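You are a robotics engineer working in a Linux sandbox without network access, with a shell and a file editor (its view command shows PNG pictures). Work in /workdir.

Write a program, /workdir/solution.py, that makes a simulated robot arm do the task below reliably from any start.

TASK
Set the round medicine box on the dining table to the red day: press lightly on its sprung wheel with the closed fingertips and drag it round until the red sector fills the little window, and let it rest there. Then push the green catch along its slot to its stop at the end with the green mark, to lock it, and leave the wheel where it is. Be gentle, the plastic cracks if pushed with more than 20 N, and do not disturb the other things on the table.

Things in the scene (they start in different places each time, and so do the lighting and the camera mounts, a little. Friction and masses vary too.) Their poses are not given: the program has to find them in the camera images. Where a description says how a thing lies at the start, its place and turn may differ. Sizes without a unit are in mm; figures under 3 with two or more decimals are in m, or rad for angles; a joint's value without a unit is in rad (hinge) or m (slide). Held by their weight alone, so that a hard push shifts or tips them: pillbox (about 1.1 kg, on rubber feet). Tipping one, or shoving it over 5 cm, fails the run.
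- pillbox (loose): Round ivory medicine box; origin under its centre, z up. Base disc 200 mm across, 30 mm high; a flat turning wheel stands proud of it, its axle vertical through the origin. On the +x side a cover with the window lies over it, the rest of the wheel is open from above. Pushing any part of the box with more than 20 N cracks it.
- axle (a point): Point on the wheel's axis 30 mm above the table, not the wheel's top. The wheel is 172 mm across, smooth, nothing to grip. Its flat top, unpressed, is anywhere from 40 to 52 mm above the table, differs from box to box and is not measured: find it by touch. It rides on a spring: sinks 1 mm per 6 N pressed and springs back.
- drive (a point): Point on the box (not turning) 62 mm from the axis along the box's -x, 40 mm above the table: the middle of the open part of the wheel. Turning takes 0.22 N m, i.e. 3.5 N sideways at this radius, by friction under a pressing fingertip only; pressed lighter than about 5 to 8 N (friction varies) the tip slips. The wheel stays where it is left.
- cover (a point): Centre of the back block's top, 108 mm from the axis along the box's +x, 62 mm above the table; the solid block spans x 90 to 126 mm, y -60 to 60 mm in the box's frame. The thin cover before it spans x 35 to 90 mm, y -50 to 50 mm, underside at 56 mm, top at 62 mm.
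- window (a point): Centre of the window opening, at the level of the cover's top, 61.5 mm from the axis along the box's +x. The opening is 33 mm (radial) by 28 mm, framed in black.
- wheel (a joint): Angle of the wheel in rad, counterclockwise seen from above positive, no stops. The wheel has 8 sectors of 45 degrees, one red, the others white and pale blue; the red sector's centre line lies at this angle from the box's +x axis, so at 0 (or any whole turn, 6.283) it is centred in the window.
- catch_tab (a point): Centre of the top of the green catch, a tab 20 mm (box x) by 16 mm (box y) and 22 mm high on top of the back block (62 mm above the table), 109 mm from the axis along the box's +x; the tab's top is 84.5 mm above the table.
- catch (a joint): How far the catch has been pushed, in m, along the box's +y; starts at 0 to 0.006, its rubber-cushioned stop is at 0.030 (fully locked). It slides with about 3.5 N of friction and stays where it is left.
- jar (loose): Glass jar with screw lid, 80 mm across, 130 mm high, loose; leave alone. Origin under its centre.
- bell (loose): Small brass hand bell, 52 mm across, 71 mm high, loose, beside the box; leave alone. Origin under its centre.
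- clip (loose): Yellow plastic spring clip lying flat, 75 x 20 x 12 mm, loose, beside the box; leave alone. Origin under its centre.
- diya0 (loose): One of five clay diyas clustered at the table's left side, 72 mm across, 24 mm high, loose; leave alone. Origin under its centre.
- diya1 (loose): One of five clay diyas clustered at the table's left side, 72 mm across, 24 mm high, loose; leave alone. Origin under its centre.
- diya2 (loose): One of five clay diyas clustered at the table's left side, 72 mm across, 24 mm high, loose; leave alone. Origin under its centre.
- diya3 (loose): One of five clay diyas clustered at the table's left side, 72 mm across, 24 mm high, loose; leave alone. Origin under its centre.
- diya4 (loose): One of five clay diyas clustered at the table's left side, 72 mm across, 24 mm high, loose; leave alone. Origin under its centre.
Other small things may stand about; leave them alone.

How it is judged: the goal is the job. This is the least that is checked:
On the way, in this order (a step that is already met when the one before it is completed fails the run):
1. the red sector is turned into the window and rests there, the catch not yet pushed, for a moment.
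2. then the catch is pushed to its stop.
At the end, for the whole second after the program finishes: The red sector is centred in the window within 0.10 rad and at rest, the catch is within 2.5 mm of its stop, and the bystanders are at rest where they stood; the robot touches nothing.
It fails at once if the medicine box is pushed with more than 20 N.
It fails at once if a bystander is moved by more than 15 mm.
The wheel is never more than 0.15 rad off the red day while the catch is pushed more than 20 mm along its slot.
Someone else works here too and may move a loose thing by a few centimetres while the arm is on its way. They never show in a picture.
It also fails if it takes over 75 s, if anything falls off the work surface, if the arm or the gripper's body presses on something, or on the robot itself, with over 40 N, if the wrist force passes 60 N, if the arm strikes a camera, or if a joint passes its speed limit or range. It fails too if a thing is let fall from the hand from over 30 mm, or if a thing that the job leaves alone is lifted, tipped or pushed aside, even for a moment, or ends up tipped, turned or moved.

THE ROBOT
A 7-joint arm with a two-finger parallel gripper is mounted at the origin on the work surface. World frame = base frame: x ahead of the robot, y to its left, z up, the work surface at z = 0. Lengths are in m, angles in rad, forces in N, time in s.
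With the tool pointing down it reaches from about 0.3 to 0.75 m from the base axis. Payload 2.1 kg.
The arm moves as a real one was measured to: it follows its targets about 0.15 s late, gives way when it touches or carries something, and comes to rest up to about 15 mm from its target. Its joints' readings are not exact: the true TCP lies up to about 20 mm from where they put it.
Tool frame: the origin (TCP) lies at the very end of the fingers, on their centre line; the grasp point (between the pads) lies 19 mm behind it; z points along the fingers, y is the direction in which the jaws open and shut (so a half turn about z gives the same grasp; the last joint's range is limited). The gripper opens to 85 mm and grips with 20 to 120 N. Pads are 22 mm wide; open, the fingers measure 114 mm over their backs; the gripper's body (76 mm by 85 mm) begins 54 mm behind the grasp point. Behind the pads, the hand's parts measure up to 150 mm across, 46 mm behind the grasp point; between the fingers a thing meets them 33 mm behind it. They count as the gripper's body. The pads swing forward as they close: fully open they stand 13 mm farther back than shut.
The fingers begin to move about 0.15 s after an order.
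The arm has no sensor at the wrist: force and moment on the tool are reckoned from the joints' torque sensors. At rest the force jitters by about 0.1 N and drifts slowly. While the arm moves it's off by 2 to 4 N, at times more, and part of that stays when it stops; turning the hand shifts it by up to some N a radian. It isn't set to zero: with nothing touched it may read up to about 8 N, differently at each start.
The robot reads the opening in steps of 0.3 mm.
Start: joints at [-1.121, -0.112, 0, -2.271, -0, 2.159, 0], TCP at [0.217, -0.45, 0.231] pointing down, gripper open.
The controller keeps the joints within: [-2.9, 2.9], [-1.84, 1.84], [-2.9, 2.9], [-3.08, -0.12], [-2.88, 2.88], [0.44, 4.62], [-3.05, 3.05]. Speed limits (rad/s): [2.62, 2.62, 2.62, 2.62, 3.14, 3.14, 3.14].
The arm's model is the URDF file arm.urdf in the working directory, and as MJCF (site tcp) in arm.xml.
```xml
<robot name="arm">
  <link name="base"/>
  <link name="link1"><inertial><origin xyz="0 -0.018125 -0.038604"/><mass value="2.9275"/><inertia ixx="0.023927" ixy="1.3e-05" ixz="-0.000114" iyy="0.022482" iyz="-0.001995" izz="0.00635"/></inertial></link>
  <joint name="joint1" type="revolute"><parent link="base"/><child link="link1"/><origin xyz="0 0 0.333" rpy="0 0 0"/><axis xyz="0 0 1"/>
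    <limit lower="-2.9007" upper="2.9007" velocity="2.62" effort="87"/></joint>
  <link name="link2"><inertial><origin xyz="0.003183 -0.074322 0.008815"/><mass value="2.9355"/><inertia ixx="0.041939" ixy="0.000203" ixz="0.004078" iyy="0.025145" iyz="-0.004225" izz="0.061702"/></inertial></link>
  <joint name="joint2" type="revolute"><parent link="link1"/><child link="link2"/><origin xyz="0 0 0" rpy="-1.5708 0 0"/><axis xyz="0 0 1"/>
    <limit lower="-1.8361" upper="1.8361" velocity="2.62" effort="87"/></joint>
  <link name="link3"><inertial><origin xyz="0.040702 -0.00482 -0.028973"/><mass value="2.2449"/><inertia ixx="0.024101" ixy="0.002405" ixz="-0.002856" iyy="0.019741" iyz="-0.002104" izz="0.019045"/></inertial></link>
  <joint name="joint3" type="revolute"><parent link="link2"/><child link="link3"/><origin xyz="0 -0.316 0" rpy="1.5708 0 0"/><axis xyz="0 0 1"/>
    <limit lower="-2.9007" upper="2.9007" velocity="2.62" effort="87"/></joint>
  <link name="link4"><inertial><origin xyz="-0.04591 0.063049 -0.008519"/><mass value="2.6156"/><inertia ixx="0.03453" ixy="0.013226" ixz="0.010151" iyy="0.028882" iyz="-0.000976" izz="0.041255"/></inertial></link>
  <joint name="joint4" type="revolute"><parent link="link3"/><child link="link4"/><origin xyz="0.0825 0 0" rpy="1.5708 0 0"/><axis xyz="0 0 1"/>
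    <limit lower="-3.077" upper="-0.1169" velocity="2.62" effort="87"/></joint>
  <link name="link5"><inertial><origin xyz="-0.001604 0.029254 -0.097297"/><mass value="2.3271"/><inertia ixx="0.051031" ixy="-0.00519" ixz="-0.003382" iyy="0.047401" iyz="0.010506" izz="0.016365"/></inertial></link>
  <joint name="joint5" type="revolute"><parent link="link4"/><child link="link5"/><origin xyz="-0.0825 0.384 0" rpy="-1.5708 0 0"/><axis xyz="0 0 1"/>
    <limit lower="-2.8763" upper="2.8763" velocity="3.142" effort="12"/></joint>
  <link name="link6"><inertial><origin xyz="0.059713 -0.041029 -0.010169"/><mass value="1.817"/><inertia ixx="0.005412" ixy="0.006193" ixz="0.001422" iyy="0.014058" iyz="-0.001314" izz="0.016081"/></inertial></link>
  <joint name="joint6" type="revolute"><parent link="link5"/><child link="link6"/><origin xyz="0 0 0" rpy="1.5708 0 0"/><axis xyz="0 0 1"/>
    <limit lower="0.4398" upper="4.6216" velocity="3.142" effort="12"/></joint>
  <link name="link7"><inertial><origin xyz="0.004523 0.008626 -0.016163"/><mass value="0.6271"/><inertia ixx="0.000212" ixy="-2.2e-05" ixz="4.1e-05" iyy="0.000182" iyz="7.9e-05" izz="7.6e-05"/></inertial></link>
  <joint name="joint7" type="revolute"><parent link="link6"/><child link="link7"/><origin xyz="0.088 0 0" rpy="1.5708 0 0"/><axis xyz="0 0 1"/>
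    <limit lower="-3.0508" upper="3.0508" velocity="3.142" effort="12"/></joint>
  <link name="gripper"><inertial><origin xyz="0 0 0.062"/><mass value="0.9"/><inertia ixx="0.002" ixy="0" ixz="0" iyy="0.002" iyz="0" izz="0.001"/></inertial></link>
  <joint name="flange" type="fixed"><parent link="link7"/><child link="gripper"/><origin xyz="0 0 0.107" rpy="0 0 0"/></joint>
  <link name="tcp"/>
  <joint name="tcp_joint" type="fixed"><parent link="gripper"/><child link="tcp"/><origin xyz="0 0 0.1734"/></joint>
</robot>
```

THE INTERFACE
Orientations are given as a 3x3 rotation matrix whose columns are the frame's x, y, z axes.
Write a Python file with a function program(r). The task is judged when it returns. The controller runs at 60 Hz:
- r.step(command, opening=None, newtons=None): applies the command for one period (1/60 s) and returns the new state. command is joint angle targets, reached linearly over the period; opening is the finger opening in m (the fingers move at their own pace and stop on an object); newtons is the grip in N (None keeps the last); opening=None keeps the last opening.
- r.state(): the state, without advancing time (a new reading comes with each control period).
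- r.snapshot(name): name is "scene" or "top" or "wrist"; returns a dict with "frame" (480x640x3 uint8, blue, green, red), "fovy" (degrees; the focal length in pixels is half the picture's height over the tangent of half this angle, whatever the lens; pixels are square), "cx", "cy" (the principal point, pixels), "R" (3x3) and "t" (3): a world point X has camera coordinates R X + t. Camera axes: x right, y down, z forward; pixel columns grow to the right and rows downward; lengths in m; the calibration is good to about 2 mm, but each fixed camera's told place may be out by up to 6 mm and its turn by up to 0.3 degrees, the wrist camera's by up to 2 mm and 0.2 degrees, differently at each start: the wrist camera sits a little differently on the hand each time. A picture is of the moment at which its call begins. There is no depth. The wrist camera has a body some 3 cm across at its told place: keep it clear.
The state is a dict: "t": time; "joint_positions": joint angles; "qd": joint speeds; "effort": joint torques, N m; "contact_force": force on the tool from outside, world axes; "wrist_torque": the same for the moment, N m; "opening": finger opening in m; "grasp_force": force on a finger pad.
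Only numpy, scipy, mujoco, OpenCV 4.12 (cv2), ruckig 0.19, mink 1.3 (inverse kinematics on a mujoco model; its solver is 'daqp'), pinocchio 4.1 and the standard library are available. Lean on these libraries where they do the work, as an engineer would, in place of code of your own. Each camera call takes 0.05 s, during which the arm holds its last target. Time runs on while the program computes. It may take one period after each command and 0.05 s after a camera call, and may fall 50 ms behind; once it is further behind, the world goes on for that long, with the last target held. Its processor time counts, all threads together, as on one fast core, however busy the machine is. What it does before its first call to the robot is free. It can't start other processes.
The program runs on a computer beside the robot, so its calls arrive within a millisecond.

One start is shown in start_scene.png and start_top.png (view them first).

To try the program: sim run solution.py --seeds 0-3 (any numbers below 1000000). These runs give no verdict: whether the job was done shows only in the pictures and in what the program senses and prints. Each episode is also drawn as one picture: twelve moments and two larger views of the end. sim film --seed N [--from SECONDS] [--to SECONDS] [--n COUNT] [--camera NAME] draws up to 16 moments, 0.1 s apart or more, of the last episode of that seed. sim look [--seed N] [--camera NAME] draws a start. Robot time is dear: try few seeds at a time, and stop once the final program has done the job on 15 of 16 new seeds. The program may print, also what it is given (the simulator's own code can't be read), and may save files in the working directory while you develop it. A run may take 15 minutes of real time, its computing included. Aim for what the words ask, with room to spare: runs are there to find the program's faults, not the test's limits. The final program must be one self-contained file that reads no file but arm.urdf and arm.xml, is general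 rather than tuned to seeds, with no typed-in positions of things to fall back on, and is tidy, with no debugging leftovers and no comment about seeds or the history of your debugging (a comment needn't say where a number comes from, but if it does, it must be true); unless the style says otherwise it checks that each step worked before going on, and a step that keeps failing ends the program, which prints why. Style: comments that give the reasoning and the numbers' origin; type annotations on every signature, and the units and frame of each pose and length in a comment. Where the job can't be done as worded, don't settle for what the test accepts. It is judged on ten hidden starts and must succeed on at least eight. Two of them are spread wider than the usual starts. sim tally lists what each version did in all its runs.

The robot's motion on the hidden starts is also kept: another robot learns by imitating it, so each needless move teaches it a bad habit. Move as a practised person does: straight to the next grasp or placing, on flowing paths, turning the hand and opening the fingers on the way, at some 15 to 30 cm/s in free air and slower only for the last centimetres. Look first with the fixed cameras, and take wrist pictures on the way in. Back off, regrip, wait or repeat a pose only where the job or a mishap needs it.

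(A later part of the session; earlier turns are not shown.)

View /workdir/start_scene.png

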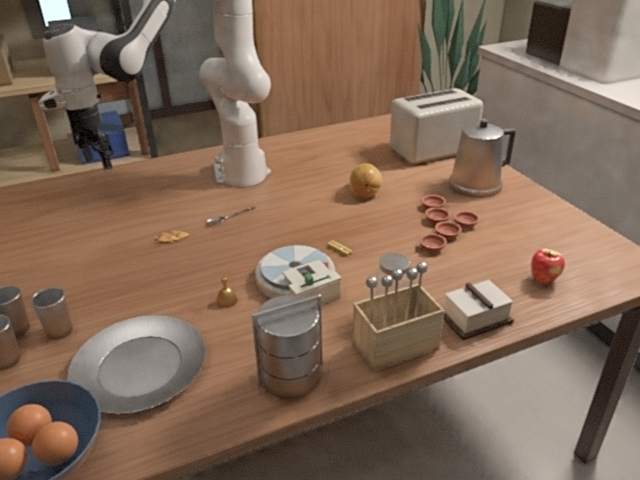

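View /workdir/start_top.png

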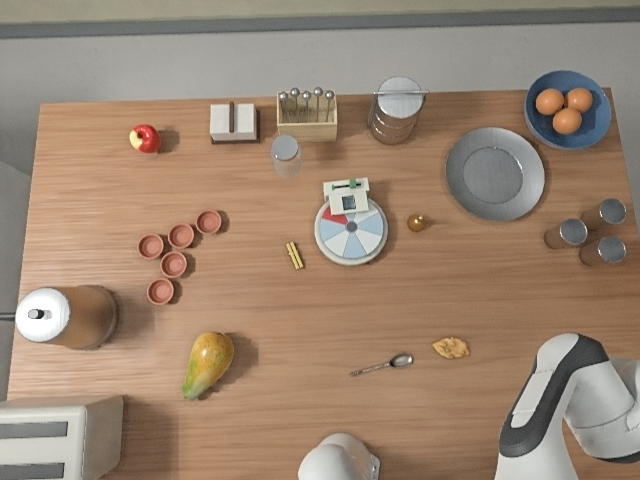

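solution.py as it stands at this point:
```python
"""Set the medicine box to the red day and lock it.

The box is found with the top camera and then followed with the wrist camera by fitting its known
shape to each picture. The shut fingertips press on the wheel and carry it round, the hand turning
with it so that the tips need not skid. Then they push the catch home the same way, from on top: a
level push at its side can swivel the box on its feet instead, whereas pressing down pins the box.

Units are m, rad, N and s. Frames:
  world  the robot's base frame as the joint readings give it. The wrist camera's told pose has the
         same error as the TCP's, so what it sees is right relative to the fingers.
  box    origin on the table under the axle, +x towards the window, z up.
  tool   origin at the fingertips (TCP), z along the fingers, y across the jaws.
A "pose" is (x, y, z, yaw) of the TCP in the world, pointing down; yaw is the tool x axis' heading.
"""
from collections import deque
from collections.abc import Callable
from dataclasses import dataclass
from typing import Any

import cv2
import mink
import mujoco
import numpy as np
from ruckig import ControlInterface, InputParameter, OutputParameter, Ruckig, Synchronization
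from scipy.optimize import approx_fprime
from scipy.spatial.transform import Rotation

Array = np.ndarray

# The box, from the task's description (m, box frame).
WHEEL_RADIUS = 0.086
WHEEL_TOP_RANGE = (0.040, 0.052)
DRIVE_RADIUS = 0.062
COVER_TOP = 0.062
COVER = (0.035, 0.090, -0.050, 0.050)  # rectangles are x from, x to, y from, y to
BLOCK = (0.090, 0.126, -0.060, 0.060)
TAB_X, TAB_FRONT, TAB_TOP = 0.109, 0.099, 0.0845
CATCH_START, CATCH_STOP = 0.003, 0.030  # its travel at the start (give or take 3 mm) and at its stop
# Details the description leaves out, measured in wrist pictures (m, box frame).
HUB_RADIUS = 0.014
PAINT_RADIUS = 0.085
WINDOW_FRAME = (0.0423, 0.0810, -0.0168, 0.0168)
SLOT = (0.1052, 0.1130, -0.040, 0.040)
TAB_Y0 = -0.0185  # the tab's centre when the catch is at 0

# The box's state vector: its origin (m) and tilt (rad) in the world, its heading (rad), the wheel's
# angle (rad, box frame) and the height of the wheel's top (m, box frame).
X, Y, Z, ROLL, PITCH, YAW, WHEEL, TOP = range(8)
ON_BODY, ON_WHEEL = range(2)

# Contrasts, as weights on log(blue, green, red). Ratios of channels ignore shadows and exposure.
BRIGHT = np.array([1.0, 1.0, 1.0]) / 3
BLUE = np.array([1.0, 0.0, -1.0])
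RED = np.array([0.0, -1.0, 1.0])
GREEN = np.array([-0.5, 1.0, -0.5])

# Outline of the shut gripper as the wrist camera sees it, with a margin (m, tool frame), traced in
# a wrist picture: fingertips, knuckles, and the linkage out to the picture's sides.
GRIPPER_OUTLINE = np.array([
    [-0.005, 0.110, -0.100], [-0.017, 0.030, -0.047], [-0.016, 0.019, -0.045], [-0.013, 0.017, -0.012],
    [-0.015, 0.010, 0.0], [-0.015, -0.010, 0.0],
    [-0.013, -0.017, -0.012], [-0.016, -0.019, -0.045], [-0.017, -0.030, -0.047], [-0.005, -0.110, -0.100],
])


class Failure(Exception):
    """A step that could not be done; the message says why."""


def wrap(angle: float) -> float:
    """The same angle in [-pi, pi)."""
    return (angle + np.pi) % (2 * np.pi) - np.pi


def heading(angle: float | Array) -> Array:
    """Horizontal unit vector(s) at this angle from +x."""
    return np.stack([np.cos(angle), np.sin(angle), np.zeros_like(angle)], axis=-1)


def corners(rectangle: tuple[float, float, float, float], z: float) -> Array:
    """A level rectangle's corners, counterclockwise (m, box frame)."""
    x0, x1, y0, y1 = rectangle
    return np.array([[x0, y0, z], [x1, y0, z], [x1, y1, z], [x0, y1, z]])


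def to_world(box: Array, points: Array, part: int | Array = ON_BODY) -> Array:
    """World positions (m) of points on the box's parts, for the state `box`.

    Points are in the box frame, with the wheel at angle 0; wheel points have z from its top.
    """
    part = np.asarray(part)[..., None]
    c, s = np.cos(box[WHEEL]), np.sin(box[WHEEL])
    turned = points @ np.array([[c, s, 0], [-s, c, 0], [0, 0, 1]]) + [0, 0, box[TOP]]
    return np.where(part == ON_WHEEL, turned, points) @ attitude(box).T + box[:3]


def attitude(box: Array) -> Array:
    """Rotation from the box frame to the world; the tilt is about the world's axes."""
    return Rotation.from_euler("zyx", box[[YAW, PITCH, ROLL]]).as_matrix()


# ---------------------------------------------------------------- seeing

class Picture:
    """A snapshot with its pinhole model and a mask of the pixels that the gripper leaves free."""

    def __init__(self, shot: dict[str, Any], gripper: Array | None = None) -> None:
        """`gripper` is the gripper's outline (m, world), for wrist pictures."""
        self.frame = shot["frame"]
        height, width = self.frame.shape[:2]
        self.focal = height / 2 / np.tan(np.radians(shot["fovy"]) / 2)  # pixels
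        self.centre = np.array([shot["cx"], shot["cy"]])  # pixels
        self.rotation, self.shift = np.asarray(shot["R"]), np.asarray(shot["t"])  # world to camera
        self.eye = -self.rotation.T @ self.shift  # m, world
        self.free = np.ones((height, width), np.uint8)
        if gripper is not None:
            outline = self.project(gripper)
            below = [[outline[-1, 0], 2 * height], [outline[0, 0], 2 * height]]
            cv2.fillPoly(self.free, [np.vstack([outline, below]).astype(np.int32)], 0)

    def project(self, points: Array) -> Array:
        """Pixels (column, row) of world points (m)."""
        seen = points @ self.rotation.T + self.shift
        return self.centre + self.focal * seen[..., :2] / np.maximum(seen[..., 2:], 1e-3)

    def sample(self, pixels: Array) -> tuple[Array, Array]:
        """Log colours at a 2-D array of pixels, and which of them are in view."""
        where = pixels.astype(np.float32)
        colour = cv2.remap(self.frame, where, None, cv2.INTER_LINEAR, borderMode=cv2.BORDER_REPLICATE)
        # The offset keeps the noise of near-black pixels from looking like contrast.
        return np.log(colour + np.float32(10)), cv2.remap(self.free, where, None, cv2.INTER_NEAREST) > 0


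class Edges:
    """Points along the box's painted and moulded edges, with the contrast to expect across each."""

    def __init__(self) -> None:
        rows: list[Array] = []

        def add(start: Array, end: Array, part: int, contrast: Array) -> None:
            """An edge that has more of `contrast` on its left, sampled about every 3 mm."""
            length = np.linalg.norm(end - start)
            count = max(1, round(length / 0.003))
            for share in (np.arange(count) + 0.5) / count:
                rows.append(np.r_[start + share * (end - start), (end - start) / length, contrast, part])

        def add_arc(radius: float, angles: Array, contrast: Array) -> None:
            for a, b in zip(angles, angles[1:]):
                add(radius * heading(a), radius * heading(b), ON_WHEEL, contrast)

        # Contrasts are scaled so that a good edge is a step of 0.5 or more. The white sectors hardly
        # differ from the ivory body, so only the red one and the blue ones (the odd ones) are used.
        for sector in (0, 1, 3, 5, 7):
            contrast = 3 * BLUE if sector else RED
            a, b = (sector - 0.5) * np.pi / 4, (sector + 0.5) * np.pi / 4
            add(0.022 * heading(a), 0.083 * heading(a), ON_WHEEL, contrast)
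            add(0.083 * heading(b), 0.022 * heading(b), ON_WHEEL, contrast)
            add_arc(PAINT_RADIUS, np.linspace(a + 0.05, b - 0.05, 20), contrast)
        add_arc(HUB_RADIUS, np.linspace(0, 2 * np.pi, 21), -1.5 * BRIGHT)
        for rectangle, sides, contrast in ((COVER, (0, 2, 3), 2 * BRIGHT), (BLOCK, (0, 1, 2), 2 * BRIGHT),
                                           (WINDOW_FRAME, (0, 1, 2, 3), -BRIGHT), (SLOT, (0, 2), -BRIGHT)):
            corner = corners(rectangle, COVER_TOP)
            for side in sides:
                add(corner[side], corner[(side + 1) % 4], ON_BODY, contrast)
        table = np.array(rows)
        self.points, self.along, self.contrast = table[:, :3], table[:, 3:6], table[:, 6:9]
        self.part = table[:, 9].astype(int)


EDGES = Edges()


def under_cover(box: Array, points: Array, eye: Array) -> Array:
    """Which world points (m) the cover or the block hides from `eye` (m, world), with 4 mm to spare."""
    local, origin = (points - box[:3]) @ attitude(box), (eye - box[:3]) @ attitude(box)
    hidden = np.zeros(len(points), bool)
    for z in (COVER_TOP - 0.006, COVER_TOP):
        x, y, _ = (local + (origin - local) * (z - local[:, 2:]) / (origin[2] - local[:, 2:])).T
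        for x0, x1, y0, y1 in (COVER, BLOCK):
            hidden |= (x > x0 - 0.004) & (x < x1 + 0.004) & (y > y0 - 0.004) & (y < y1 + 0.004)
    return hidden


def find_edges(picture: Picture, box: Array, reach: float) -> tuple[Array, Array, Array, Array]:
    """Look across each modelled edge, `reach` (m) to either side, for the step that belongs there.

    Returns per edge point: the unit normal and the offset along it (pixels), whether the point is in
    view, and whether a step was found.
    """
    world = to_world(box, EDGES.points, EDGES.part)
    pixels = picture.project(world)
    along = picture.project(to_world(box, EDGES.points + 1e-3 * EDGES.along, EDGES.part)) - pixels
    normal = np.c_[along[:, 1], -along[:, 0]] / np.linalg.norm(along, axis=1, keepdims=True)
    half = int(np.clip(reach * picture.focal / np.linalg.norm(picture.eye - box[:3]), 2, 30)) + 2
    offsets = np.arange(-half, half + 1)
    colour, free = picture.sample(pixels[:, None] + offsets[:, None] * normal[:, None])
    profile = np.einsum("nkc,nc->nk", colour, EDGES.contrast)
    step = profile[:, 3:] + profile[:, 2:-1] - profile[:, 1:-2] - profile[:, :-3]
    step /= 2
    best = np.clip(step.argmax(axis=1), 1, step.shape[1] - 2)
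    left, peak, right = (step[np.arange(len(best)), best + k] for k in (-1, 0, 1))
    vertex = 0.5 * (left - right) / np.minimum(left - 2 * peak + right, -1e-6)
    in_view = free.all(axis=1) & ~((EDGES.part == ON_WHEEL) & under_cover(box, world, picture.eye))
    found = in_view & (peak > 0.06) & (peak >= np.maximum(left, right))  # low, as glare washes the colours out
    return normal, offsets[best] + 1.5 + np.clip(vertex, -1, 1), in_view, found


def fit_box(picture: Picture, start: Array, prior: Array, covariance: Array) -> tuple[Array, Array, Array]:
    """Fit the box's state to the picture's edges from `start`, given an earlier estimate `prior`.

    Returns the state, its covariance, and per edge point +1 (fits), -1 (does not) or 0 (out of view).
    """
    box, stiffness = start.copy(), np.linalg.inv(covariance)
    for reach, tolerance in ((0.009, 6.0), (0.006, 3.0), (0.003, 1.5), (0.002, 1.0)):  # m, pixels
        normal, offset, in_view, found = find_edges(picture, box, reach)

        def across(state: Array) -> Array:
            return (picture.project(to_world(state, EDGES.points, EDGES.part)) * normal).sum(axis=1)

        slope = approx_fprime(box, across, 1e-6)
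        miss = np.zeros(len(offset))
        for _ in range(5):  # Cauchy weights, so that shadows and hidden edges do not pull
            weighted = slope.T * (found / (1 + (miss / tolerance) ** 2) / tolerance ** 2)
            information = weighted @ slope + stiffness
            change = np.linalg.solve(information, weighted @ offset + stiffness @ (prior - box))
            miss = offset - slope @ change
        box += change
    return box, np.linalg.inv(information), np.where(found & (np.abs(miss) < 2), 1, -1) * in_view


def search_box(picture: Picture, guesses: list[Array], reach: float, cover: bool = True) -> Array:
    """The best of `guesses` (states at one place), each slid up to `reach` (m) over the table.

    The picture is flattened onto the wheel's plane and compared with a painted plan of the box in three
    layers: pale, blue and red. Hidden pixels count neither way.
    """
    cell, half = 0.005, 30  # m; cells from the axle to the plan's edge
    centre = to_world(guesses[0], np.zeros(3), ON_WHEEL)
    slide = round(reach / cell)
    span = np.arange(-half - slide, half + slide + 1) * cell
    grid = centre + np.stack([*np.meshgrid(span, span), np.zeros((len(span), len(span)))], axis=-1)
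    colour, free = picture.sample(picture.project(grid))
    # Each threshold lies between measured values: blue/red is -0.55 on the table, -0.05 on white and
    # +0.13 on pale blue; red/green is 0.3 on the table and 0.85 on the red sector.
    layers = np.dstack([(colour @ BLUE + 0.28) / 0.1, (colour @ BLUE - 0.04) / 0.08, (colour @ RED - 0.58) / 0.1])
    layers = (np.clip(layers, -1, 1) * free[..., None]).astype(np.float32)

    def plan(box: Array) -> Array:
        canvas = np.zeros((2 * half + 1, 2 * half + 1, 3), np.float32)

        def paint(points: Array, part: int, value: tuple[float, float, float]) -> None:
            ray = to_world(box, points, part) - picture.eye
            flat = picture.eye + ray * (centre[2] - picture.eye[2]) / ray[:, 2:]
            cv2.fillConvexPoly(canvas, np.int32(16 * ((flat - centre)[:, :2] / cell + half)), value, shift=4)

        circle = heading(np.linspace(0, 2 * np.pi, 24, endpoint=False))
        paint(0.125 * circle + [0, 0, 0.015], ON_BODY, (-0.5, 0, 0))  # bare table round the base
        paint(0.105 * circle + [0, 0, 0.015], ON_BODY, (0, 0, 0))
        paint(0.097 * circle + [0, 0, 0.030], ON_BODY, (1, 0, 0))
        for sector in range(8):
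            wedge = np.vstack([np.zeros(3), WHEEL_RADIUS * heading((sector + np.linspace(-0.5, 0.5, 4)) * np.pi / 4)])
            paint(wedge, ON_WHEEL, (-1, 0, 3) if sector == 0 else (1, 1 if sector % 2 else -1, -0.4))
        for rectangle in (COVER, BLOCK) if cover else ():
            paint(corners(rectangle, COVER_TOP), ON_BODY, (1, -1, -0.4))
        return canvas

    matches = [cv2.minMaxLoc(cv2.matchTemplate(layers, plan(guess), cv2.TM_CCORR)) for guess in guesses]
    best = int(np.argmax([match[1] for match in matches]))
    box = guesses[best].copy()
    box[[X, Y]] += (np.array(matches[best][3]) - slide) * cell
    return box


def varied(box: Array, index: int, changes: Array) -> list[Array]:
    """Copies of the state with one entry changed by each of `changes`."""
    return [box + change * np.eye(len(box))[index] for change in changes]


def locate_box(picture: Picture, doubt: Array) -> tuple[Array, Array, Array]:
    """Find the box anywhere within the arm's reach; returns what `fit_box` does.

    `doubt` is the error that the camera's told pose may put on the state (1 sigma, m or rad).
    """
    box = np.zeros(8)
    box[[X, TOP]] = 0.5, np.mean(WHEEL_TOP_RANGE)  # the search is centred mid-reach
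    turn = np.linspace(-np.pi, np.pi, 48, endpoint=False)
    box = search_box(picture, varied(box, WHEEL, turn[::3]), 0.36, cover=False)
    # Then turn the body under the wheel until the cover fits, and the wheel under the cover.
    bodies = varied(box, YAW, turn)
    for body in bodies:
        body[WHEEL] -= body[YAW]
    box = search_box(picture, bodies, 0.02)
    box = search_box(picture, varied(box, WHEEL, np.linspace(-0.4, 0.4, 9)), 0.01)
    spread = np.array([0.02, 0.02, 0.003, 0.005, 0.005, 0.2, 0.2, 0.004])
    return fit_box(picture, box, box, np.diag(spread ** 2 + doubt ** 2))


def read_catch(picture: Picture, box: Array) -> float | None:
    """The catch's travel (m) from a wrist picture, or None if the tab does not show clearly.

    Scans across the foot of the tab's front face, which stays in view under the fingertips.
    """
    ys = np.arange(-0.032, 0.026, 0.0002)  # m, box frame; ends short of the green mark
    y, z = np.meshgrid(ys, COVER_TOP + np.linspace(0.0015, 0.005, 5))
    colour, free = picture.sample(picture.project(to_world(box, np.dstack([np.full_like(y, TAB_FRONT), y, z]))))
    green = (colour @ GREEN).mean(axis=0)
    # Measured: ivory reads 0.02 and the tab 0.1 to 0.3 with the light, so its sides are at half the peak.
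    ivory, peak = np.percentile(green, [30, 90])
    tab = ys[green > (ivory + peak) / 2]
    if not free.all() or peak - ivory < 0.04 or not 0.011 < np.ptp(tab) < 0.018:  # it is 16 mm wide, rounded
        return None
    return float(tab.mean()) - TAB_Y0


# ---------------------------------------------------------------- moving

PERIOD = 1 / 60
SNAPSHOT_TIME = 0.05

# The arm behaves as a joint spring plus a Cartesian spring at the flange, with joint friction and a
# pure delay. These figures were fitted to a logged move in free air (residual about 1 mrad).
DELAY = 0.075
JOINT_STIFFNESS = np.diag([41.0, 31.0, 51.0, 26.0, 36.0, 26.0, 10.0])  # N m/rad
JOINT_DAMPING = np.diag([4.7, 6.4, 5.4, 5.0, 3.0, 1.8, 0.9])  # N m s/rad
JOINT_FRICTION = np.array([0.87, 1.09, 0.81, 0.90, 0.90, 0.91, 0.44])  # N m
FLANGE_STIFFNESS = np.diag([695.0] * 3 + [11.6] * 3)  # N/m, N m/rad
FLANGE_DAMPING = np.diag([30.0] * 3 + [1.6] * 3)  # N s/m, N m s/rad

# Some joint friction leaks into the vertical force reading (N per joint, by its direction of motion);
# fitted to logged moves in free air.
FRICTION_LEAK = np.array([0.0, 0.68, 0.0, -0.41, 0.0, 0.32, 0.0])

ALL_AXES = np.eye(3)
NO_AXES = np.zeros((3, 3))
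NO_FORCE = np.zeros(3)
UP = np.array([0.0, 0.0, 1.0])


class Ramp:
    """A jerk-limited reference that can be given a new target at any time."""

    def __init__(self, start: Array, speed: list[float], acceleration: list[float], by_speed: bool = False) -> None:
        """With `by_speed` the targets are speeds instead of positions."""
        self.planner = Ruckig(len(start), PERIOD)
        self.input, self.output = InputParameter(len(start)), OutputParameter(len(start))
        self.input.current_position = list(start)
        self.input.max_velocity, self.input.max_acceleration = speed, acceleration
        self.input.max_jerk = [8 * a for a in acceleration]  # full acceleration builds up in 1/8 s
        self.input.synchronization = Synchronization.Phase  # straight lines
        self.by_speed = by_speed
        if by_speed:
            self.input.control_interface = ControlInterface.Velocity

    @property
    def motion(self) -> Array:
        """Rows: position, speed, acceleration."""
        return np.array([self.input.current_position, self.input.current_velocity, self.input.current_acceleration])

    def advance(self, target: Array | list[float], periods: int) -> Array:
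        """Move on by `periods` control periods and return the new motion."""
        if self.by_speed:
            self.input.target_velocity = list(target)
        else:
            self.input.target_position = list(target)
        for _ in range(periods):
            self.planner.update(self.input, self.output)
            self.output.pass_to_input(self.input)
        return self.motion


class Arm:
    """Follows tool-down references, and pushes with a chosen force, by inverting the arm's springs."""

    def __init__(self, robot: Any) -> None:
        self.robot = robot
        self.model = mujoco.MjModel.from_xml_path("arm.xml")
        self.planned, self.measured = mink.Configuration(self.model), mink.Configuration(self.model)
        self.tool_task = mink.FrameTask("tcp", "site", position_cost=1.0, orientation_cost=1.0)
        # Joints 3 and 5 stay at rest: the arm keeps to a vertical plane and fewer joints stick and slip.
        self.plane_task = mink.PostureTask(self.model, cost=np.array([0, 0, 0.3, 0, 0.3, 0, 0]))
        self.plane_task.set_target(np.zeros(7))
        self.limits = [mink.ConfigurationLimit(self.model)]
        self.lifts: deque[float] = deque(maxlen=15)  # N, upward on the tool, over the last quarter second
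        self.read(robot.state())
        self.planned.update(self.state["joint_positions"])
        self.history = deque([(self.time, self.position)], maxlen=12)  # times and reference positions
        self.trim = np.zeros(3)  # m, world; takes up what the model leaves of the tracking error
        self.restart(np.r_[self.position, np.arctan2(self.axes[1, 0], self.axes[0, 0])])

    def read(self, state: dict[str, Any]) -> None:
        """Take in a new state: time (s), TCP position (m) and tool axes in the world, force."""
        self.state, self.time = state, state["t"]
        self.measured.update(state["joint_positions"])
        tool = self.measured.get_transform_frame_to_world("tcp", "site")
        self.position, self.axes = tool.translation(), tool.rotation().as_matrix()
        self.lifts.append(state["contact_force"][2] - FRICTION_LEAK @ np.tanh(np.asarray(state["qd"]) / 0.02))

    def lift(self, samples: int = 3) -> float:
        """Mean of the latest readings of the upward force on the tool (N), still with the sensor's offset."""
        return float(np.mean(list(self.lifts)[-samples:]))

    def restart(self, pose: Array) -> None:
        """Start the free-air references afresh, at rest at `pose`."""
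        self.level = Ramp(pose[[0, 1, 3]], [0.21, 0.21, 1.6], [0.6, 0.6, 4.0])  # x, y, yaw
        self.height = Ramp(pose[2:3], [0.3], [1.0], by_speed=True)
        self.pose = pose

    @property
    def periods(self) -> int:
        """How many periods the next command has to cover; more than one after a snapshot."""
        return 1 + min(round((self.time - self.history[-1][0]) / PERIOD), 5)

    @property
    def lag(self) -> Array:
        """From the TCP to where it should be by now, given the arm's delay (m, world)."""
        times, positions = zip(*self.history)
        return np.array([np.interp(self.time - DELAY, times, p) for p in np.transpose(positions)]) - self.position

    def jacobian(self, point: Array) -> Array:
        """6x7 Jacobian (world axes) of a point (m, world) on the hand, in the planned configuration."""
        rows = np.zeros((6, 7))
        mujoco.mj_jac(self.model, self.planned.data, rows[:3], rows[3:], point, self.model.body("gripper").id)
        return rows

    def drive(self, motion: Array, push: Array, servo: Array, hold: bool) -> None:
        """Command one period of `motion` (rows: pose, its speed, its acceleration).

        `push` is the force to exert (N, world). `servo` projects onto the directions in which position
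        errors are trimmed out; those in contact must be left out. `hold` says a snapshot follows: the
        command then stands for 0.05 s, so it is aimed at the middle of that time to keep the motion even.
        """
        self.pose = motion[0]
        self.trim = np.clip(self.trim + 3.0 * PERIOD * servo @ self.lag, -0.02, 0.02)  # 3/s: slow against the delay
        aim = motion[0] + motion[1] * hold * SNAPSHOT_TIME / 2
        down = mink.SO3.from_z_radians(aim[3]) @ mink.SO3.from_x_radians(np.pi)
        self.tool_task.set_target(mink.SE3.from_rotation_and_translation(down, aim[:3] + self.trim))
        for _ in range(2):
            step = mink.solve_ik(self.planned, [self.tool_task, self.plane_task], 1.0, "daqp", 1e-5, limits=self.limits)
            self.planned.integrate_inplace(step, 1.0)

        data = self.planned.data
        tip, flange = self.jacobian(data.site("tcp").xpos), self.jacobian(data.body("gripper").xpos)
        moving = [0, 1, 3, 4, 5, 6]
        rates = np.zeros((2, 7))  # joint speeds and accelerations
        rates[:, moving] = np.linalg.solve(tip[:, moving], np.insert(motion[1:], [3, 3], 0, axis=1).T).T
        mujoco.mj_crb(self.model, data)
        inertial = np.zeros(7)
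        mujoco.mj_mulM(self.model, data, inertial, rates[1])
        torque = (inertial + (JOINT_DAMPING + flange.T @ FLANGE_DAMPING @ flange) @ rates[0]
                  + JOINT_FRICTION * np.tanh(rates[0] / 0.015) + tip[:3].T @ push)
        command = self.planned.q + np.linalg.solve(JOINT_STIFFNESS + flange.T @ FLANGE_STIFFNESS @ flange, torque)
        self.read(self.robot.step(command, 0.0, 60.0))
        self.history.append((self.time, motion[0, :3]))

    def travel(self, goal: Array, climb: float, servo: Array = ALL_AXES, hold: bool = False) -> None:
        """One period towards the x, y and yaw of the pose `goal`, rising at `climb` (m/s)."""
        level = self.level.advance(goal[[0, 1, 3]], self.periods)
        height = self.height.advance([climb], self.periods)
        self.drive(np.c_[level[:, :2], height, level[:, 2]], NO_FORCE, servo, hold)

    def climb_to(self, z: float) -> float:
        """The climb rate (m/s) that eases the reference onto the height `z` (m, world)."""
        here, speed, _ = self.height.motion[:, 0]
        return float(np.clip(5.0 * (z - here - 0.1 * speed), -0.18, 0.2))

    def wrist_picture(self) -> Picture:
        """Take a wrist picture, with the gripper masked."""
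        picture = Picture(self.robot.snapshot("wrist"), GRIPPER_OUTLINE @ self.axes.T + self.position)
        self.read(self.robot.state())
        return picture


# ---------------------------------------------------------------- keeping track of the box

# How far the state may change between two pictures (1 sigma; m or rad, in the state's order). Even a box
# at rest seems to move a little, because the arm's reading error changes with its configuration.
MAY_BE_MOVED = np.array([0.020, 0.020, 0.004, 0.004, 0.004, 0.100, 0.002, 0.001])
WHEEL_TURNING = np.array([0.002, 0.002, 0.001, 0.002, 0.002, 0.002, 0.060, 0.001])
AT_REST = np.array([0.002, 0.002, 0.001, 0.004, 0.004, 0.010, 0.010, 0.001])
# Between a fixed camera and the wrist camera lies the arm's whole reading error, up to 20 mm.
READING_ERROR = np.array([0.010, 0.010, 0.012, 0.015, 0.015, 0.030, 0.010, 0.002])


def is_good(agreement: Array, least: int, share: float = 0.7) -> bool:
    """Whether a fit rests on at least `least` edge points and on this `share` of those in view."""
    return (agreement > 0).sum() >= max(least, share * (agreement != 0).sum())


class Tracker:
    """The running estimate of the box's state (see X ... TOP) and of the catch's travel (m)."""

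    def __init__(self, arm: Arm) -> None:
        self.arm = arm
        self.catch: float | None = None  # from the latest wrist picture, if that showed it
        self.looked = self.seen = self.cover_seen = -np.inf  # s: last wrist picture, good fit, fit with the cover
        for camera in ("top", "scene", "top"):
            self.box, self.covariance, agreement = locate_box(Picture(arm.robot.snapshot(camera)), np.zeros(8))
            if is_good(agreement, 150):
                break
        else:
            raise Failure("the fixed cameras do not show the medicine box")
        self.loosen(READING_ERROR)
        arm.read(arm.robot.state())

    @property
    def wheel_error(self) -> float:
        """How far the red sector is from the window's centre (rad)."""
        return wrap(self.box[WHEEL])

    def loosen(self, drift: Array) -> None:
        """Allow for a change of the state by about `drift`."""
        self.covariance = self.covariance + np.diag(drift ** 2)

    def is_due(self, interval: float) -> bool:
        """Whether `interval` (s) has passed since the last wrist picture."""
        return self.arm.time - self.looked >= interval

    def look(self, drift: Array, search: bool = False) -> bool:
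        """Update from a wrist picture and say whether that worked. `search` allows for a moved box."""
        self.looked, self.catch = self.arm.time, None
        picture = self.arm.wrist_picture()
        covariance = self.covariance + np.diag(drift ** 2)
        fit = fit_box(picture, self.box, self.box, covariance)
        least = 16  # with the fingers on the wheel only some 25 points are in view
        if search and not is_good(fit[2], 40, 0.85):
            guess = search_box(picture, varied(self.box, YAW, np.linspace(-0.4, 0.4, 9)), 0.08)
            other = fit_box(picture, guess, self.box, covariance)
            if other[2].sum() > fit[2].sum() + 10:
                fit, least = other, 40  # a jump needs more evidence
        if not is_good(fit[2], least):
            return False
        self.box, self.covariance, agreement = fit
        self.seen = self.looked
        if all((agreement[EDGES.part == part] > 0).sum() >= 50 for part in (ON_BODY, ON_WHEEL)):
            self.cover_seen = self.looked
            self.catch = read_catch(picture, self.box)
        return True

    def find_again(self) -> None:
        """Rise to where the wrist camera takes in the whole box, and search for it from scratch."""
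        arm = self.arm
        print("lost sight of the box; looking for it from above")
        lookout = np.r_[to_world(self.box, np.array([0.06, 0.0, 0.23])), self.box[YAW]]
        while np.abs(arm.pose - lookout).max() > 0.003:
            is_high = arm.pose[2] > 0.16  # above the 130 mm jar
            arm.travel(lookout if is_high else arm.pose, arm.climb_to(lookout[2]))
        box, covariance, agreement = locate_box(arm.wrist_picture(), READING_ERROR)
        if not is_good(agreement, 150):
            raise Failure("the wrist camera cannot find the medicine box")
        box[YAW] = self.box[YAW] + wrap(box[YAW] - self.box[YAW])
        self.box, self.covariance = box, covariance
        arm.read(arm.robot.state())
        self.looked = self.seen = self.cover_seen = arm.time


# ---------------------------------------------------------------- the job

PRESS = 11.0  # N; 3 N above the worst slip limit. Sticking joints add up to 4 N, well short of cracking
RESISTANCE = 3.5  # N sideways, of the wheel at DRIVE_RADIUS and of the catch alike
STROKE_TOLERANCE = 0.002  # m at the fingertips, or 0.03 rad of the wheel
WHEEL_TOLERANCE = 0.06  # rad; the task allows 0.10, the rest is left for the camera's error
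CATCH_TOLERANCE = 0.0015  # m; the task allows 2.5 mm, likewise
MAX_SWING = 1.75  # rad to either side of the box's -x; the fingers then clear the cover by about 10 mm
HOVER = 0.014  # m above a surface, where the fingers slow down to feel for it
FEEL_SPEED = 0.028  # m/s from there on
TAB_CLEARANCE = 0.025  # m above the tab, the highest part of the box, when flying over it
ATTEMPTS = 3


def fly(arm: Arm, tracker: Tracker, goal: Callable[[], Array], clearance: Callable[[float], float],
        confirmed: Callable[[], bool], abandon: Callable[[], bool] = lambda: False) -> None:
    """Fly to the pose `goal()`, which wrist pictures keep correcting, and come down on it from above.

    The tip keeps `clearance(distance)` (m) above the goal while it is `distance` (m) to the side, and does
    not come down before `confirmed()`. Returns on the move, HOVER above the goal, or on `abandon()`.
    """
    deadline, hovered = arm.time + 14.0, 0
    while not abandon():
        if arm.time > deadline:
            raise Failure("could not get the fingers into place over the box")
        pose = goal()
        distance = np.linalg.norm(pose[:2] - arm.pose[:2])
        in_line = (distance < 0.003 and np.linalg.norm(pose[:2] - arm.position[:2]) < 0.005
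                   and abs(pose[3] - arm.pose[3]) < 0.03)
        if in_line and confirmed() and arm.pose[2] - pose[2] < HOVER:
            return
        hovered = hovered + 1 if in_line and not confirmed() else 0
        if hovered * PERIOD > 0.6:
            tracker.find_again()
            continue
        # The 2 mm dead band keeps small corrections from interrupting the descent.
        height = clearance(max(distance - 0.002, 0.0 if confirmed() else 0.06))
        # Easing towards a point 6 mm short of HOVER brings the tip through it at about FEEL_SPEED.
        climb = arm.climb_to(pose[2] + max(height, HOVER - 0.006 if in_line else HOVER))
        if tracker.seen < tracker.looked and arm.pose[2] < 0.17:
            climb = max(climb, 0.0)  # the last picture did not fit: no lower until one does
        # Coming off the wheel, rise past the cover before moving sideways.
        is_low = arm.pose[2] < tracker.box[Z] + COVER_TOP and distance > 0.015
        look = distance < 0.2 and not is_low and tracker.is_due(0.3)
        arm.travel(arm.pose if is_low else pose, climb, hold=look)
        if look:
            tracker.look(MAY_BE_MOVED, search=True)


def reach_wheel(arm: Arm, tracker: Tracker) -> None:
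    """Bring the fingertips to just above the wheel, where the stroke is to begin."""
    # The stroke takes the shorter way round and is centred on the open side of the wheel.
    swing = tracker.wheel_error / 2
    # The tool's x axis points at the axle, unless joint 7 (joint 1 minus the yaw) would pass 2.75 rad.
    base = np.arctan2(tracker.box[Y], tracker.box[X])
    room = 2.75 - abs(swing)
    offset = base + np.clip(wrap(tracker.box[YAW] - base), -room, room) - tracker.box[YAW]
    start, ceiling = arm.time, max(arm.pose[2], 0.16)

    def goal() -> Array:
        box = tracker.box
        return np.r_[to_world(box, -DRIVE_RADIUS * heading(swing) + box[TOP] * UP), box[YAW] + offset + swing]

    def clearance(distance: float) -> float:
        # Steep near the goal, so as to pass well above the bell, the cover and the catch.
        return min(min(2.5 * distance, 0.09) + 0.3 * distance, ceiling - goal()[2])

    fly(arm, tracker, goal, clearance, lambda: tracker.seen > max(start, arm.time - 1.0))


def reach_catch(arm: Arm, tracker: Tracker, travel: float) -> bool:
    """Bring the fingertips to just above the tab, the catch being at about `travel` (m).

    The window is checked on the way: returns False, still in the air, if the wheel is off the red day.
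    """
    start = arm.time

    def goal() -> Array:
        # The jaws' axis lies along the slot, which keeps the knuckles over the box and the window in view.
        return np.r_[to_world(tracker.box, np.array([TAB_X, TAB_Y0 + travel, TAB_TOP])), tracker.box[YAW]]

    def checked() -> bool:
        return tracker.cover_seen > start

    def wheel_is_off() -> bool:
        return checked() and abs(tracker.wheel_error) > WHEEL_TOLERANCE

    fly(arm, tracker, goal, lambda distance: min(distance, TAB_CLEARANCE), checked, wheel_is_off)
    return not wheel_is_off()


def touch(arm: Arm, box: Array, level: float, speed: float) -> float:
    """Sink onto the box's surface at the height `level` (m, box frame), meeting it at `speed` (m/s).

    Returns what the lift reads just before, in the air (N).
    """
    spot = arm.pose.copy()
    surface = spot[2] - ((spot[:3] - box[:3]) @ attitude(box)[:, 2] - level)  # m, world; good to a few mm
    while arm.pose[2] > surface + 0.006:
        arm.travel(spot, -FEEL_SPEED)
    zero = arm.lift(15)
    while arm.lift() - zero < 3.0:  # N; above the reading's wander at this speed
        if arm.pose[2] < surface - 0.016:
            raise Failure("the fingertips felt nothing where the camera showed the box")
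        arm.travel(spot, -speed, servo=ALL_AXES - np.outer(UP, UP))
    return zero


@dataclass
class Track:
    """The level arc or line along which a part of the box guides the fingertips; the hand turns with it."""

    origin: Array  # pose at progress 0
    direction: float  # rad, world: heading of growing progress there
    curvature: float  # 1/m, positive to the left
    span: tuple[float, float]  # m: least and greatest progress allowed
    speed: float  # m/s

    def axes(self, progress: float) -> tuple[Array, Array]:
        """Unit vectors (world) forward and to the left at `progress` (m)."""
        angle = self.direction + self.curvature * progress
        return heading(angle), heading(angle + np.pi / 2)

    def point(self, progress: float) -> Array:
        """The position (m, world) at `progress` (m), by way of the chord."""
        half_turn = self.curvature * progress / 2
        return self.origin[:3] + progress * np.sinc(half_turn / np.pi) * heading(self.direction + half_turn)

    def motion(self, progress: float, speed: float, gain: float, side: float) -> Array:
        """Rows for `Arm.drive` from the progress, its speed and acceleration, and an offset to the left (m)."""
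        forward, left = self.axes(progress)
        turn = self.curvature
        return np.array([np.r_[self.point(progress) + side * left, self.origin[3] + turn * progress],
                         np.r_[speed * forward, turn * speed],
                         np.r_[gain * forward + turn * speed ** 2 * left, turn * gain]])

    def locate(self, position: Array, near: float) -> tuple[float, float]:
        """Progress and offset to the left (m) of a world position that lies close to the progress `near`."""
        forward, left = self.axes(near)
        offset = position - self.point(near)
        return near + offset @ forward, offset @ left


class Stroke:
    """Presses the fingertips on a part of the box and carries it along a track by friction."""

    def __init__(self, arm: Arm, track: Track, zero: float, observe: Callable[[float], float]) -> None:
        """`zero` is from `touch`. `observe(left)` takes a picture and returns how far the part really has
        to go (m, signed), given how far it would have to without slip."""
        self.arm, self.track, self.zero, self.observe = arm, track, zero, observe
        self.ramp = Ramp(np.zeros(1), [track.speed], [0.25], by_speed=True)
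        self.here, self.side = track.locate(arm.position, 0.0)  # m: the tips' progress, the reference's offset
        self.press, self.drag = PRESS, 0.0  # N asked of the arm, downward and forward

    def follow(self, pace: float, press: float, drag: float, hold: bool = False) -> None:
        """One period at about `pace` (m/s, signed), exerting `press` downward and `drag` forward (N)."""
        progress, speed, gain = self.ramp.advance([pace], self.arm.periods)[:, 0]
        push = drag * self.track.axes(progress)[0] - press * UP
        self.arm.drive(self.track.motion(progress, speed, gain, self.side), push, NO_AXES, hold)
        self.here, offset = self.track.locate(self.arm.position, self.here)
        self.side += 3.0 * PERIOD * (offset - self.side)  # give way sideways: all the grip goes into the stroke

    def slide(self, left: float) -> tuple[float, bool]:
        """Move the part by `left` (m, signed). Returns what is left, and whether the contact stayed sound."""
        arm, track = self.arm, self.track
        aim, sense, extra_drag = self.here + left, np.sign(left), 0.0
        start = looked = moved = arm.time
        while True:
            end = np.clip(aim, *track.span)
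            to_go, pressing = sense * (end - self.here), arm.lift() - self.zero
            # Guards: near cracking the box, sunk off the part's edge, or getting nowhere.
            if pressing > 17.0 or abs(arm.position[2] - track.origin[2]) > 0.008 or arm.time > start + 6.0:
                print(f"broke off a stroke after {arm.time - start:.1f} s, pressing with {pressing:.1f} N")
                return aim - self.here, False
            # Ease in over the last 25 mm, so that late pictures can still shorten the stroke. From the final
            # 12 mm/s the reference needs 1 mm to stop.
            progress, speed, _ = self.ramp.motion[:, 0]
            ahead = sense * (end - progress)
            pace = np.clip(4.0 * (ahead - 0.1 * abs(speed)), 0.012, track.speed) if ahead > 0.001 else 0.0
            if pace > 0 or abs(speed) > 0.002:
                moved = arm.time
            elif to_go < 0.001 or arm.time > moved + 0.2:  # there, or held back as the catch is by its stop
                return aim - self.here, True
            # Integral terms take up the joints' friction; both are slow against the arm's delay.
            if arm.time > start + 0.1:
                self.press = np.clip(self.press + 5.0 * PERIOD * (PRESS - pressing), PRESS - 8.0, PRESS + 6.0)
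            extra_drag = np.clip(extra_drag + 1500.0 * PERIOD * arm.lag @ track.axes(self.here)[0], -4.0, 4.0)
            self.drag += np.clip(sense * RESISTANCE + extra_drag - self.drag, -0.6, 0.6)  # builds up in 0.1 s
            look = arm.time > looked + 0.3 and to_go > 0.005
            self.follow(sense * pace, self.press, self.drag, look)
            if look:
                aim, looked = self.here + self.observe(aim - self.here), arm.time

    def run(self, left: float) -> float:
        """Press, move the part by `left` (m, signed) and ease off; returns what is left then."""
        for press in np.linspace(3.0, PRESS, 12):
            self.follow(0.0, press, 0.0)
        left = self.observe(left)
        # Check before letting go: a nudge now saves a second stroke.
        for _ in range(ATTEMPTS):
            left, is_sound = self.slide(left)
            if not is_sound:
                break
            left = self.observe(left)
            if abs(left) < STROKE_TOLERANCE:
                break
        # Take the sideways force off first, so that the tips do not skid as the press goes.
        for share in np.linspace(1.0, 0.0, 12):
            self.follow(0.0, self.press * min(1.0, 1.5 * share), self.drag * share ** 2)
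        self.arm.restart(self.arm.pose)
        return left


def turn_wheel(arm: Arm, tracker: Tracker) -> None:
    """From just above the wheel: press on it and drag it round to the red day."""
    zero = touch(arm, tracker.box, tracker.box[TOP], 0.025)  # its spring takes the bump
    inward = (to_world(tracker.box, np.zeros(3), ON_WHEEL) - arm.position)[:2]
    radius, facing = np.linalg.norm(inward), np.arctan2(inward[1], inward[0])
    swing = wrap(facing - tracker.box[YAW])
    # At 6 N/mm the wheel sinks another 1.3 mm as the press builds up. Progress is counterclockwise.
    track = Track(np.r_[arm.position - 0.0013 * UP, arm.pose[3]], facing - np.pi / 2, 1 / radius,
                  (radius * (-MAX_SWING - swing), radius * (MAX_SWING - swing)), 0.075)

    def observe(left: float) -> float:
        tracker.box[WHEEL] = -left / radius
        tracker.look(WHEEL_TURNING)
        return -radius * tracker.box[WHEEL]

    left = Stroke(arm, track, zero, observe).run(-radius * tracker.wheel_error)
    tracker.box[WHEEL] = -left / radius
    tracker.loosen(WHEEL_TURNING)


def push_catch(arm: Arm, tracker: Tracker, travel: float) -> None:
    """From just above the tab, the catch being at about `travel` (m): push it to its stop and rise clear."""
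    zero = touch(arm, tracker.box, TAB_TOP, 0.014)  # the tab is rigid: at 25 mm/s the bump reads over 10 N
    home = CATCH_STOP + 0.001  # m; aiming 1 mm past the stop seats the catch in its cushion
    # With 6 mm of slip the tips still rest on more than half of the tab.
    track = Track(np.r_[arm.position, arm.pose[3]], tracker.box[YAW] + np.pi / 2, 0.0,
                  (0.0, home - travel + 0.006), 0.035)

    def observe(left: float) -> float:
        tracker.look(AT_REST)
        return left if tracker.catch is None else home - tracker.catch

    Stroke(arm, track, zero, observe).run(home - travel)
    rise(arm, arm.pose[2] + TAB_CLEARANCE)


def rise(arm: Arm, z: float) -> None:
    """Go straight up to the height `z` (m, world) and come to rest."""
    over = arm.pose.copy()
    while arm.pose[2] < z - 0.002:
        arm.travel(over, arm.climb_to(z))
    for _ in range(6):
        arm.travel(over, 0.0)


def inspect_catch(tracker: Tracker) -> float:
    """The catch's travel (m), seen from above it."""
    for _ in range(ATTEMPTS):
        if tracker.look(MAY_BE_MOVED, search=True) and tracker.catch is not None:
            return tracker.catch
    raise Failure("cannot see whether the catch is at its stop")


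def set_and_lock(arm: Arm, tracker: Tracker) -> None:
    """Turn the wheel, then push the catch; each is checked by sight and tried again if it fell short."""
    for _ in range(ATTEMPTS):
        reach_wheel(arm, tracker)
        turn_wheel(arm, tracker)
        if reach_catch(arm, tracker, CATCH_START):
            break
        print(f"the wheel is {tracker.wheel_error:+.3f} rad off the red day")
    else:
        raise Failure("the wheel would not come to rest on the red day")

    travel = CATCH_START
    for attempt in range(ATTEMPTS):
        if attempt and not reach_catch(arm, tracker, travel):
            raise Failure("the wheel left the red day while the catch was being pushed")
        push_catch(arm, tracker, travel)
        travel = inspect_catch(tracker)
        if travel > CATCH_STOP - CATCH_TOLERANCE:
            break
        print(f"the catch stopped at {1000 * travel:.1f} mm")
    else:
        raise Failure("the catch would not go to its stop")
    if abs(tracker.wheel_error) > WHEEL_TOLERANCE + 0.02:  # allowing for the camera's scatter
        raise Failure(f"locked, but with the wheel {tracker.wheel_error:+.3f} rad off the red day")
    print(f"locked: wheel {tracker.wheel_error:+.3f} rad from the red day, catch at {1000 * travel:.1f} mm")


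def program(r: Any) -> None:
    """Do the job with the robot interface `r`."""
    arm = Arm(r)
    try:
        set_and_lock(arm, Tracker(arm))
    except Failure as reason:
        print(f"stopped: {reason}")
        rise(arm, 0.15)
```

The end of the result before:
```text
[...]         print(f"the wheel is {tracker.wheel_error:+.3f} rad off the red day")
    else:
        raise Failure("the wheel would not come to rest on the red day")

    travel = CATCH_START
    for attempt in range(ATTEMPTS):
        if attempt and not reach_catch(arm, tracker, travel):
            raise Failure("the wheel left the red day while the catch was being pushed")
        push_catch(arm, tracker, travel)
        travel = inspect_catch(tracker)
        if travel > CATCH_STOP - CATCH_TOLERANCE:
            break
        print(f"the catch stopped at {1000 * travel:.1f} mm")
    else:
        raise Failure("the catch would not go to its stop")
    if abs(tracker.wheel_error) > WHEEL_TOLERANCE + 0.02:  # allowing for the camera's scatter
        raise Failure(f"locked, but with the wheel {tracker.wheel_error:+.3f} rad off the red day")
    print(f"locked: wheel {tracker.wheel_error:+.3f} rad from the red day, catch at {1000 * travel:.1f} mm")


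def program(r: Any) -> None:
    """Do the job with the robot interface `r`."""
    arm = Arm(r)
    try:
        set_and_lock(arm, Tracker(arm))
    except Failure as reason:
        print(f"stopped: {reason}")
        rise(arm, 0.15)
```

```bash
cd /workdir; python - <<'E'
s=open('solution.py').read()
def rep(a,b):
    global s
    assert s.count(a)==1,a
    s=s.replace(a,b)
def between(a,b,new):
    global s
    i=s.index(a);j=s.index(b,i) if b else len(s);s=s[:i]+new+s[j:]
between("            # Guards: near","                return aim - self.here, False",'''            # Guards: close to cracking the box, blocked or off the part (the usual lag is 2 mm), or stalled.
            if pressing > 17.0 or np.linalg.norm(arm.lag) > 0.007 or arm.time > start + 6.0:
                print(f"broke off a stroke after {arm.time - start:.1f} s, pressing with {pressing:.1f} N "
                      f"and {1000 * np.linalg.norm(arm.lag):.0f} mm off its path")
''')
rep("""        if in_line and confirmed() and arm.pose[2] - pose[2] < HOVER:
            return
        hovered = hovered + 1 if in_line and not confirmed() else 0""","""        is_sure = confirmed() and tracker.seen > arm.time - 1.0
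        if in_line and is_sure and tracker.seen == tracker.looked and arm.pose[2] - pose[2] < HOVER:
            return
        hovered = hovered + 1 if in_line and not is_sure else 0""")
rep("0.0 if confirmed() else 0.06","0.0 if is_sure else 0.06")
rep("lambda: tracker.seen > max(start, arm.time - 1.0))","lambda: tracker.seen > start)")
rep("""and does
    not come down before `confirmed()`. Returns on the move, HOVER above the goal, or on `abandon()`.""","""and comes
    down only once `confirmed()` and while the box stays in sight. Returns on the move, HOVER above the goal,
    or on `abandon()`.""")
rep("pure delay. These figures were fitted to a logged move in free air (residual about 1 mrad).","pure delay. These figures were fitted to a logged move in free air (residual about 1 mrad); joint 5\n# stayed still in it, so its figures are estimates.")
rep("""between measured values: blue/red is -0.55 on the table, -0.05 on white and
    # +0.13 on pale blue; red/green is""","""between measured values: log(blue/red) is -0.55 on the table, -0.05 on white
    # and +0.13 on pale blue; log(red/green) is""")
rep("a step of 0.5 or more","a step of about 0.5")
rep("        self.state, self.time = state, state[\"t\"]","        self.time = state[\"t\"]")
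rep("self.planned.update(self.state[\"joint_positions\"])","self.planned.update(self.measured.q)")
rep("[0.21, 0.21, 1.6], [0.6, 0.6, 4.0])  # x, y, yaw","[0.21, 0.21, 1.6], [0.6, 0.6, 4.0])  # x, y, yaw; 30 cm/s diagonally")
rep("        data = self.planned.data\n","        # Offset the target by the deflection at which the springs supply the torque that is needed.\n        data = self.planned.data\n")
rep("self.robot.step(command, 0.0, 60.0))","self.robot.step(command, 0.0, 60.0))  # fingers shut throughout, at mid-range grip")
rep("    step = profile[:, 3:] + profile[:, 2:-1] - profile[:, 1:-2] - profile[:, :-3]\n    step /= 2\n","    # Steps between pairs of pixels; a parabola through the largest places the edge within a pixel.\n    step = (profile[:, 3:] + profile[:, 2:-1] - profile[:, 1:-2] - profile[:, :-3]) / 2\n")
open('solution.py','w').write(s)
E
awk 'length>120{print FNR}' solution.py; sim run solution.py --seeds 100-103
```

```text
seed 100: ran (18.08 s, 0.15 s of it while the program computed)
  peaks (forces smoothed over 0.04 s; joint_speed as a share of its limit): {'wrist_N': 14.11, 'joint_speed': 0.47}
  printed:
    the wheel is -0.069 rad off the red day
    locked: wheel -0.011 rad from the red day, catch at 30.6 mm
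seed 101: ran (12.18 s, 0.1 s of it while the program computed)
  peaks (forces smoothed over 0.04 s; joint_speed as a share of its limit): {'wrist_N': 14.45, 'joint_speed': 0.64}
  printed:
    locked: wheel +0.009 rad from the red day, catch at 30.8 mm
seed 102: ran (13.21 s, 0.19 s of it while the program computed)
  peaks (forces smoothed over 0.04 s; joint_speed as a share of its limit): {'wrist_N': 14.07, 'joint_speed': 0.59}
  printed:
    locked: wheel -0.001 rad from the red day, catch at 30.7 mm
seed 103: ran (12.02 s, 0.09 s of it while the program computed)
  peaks (forces smoothed over 0.04 s; joint_speed as a share of its limit): {'wrist_N': 13.92, 'joint_speed': 0.49}
  printed:
    locked: wheel -0.007 rad from the red day, catch at 30.3 mm
seed 100 drawn, picture: /workdir/pics/film_24_100.png
seed 101 drawn, picture: /workdir/pics/film_24_101.png
seed 102 drawn, picture: /workdir/pics/film_24_102.png
seed 103 drawn, picture: /workdir/pics/film_24_103.png
4 run
```

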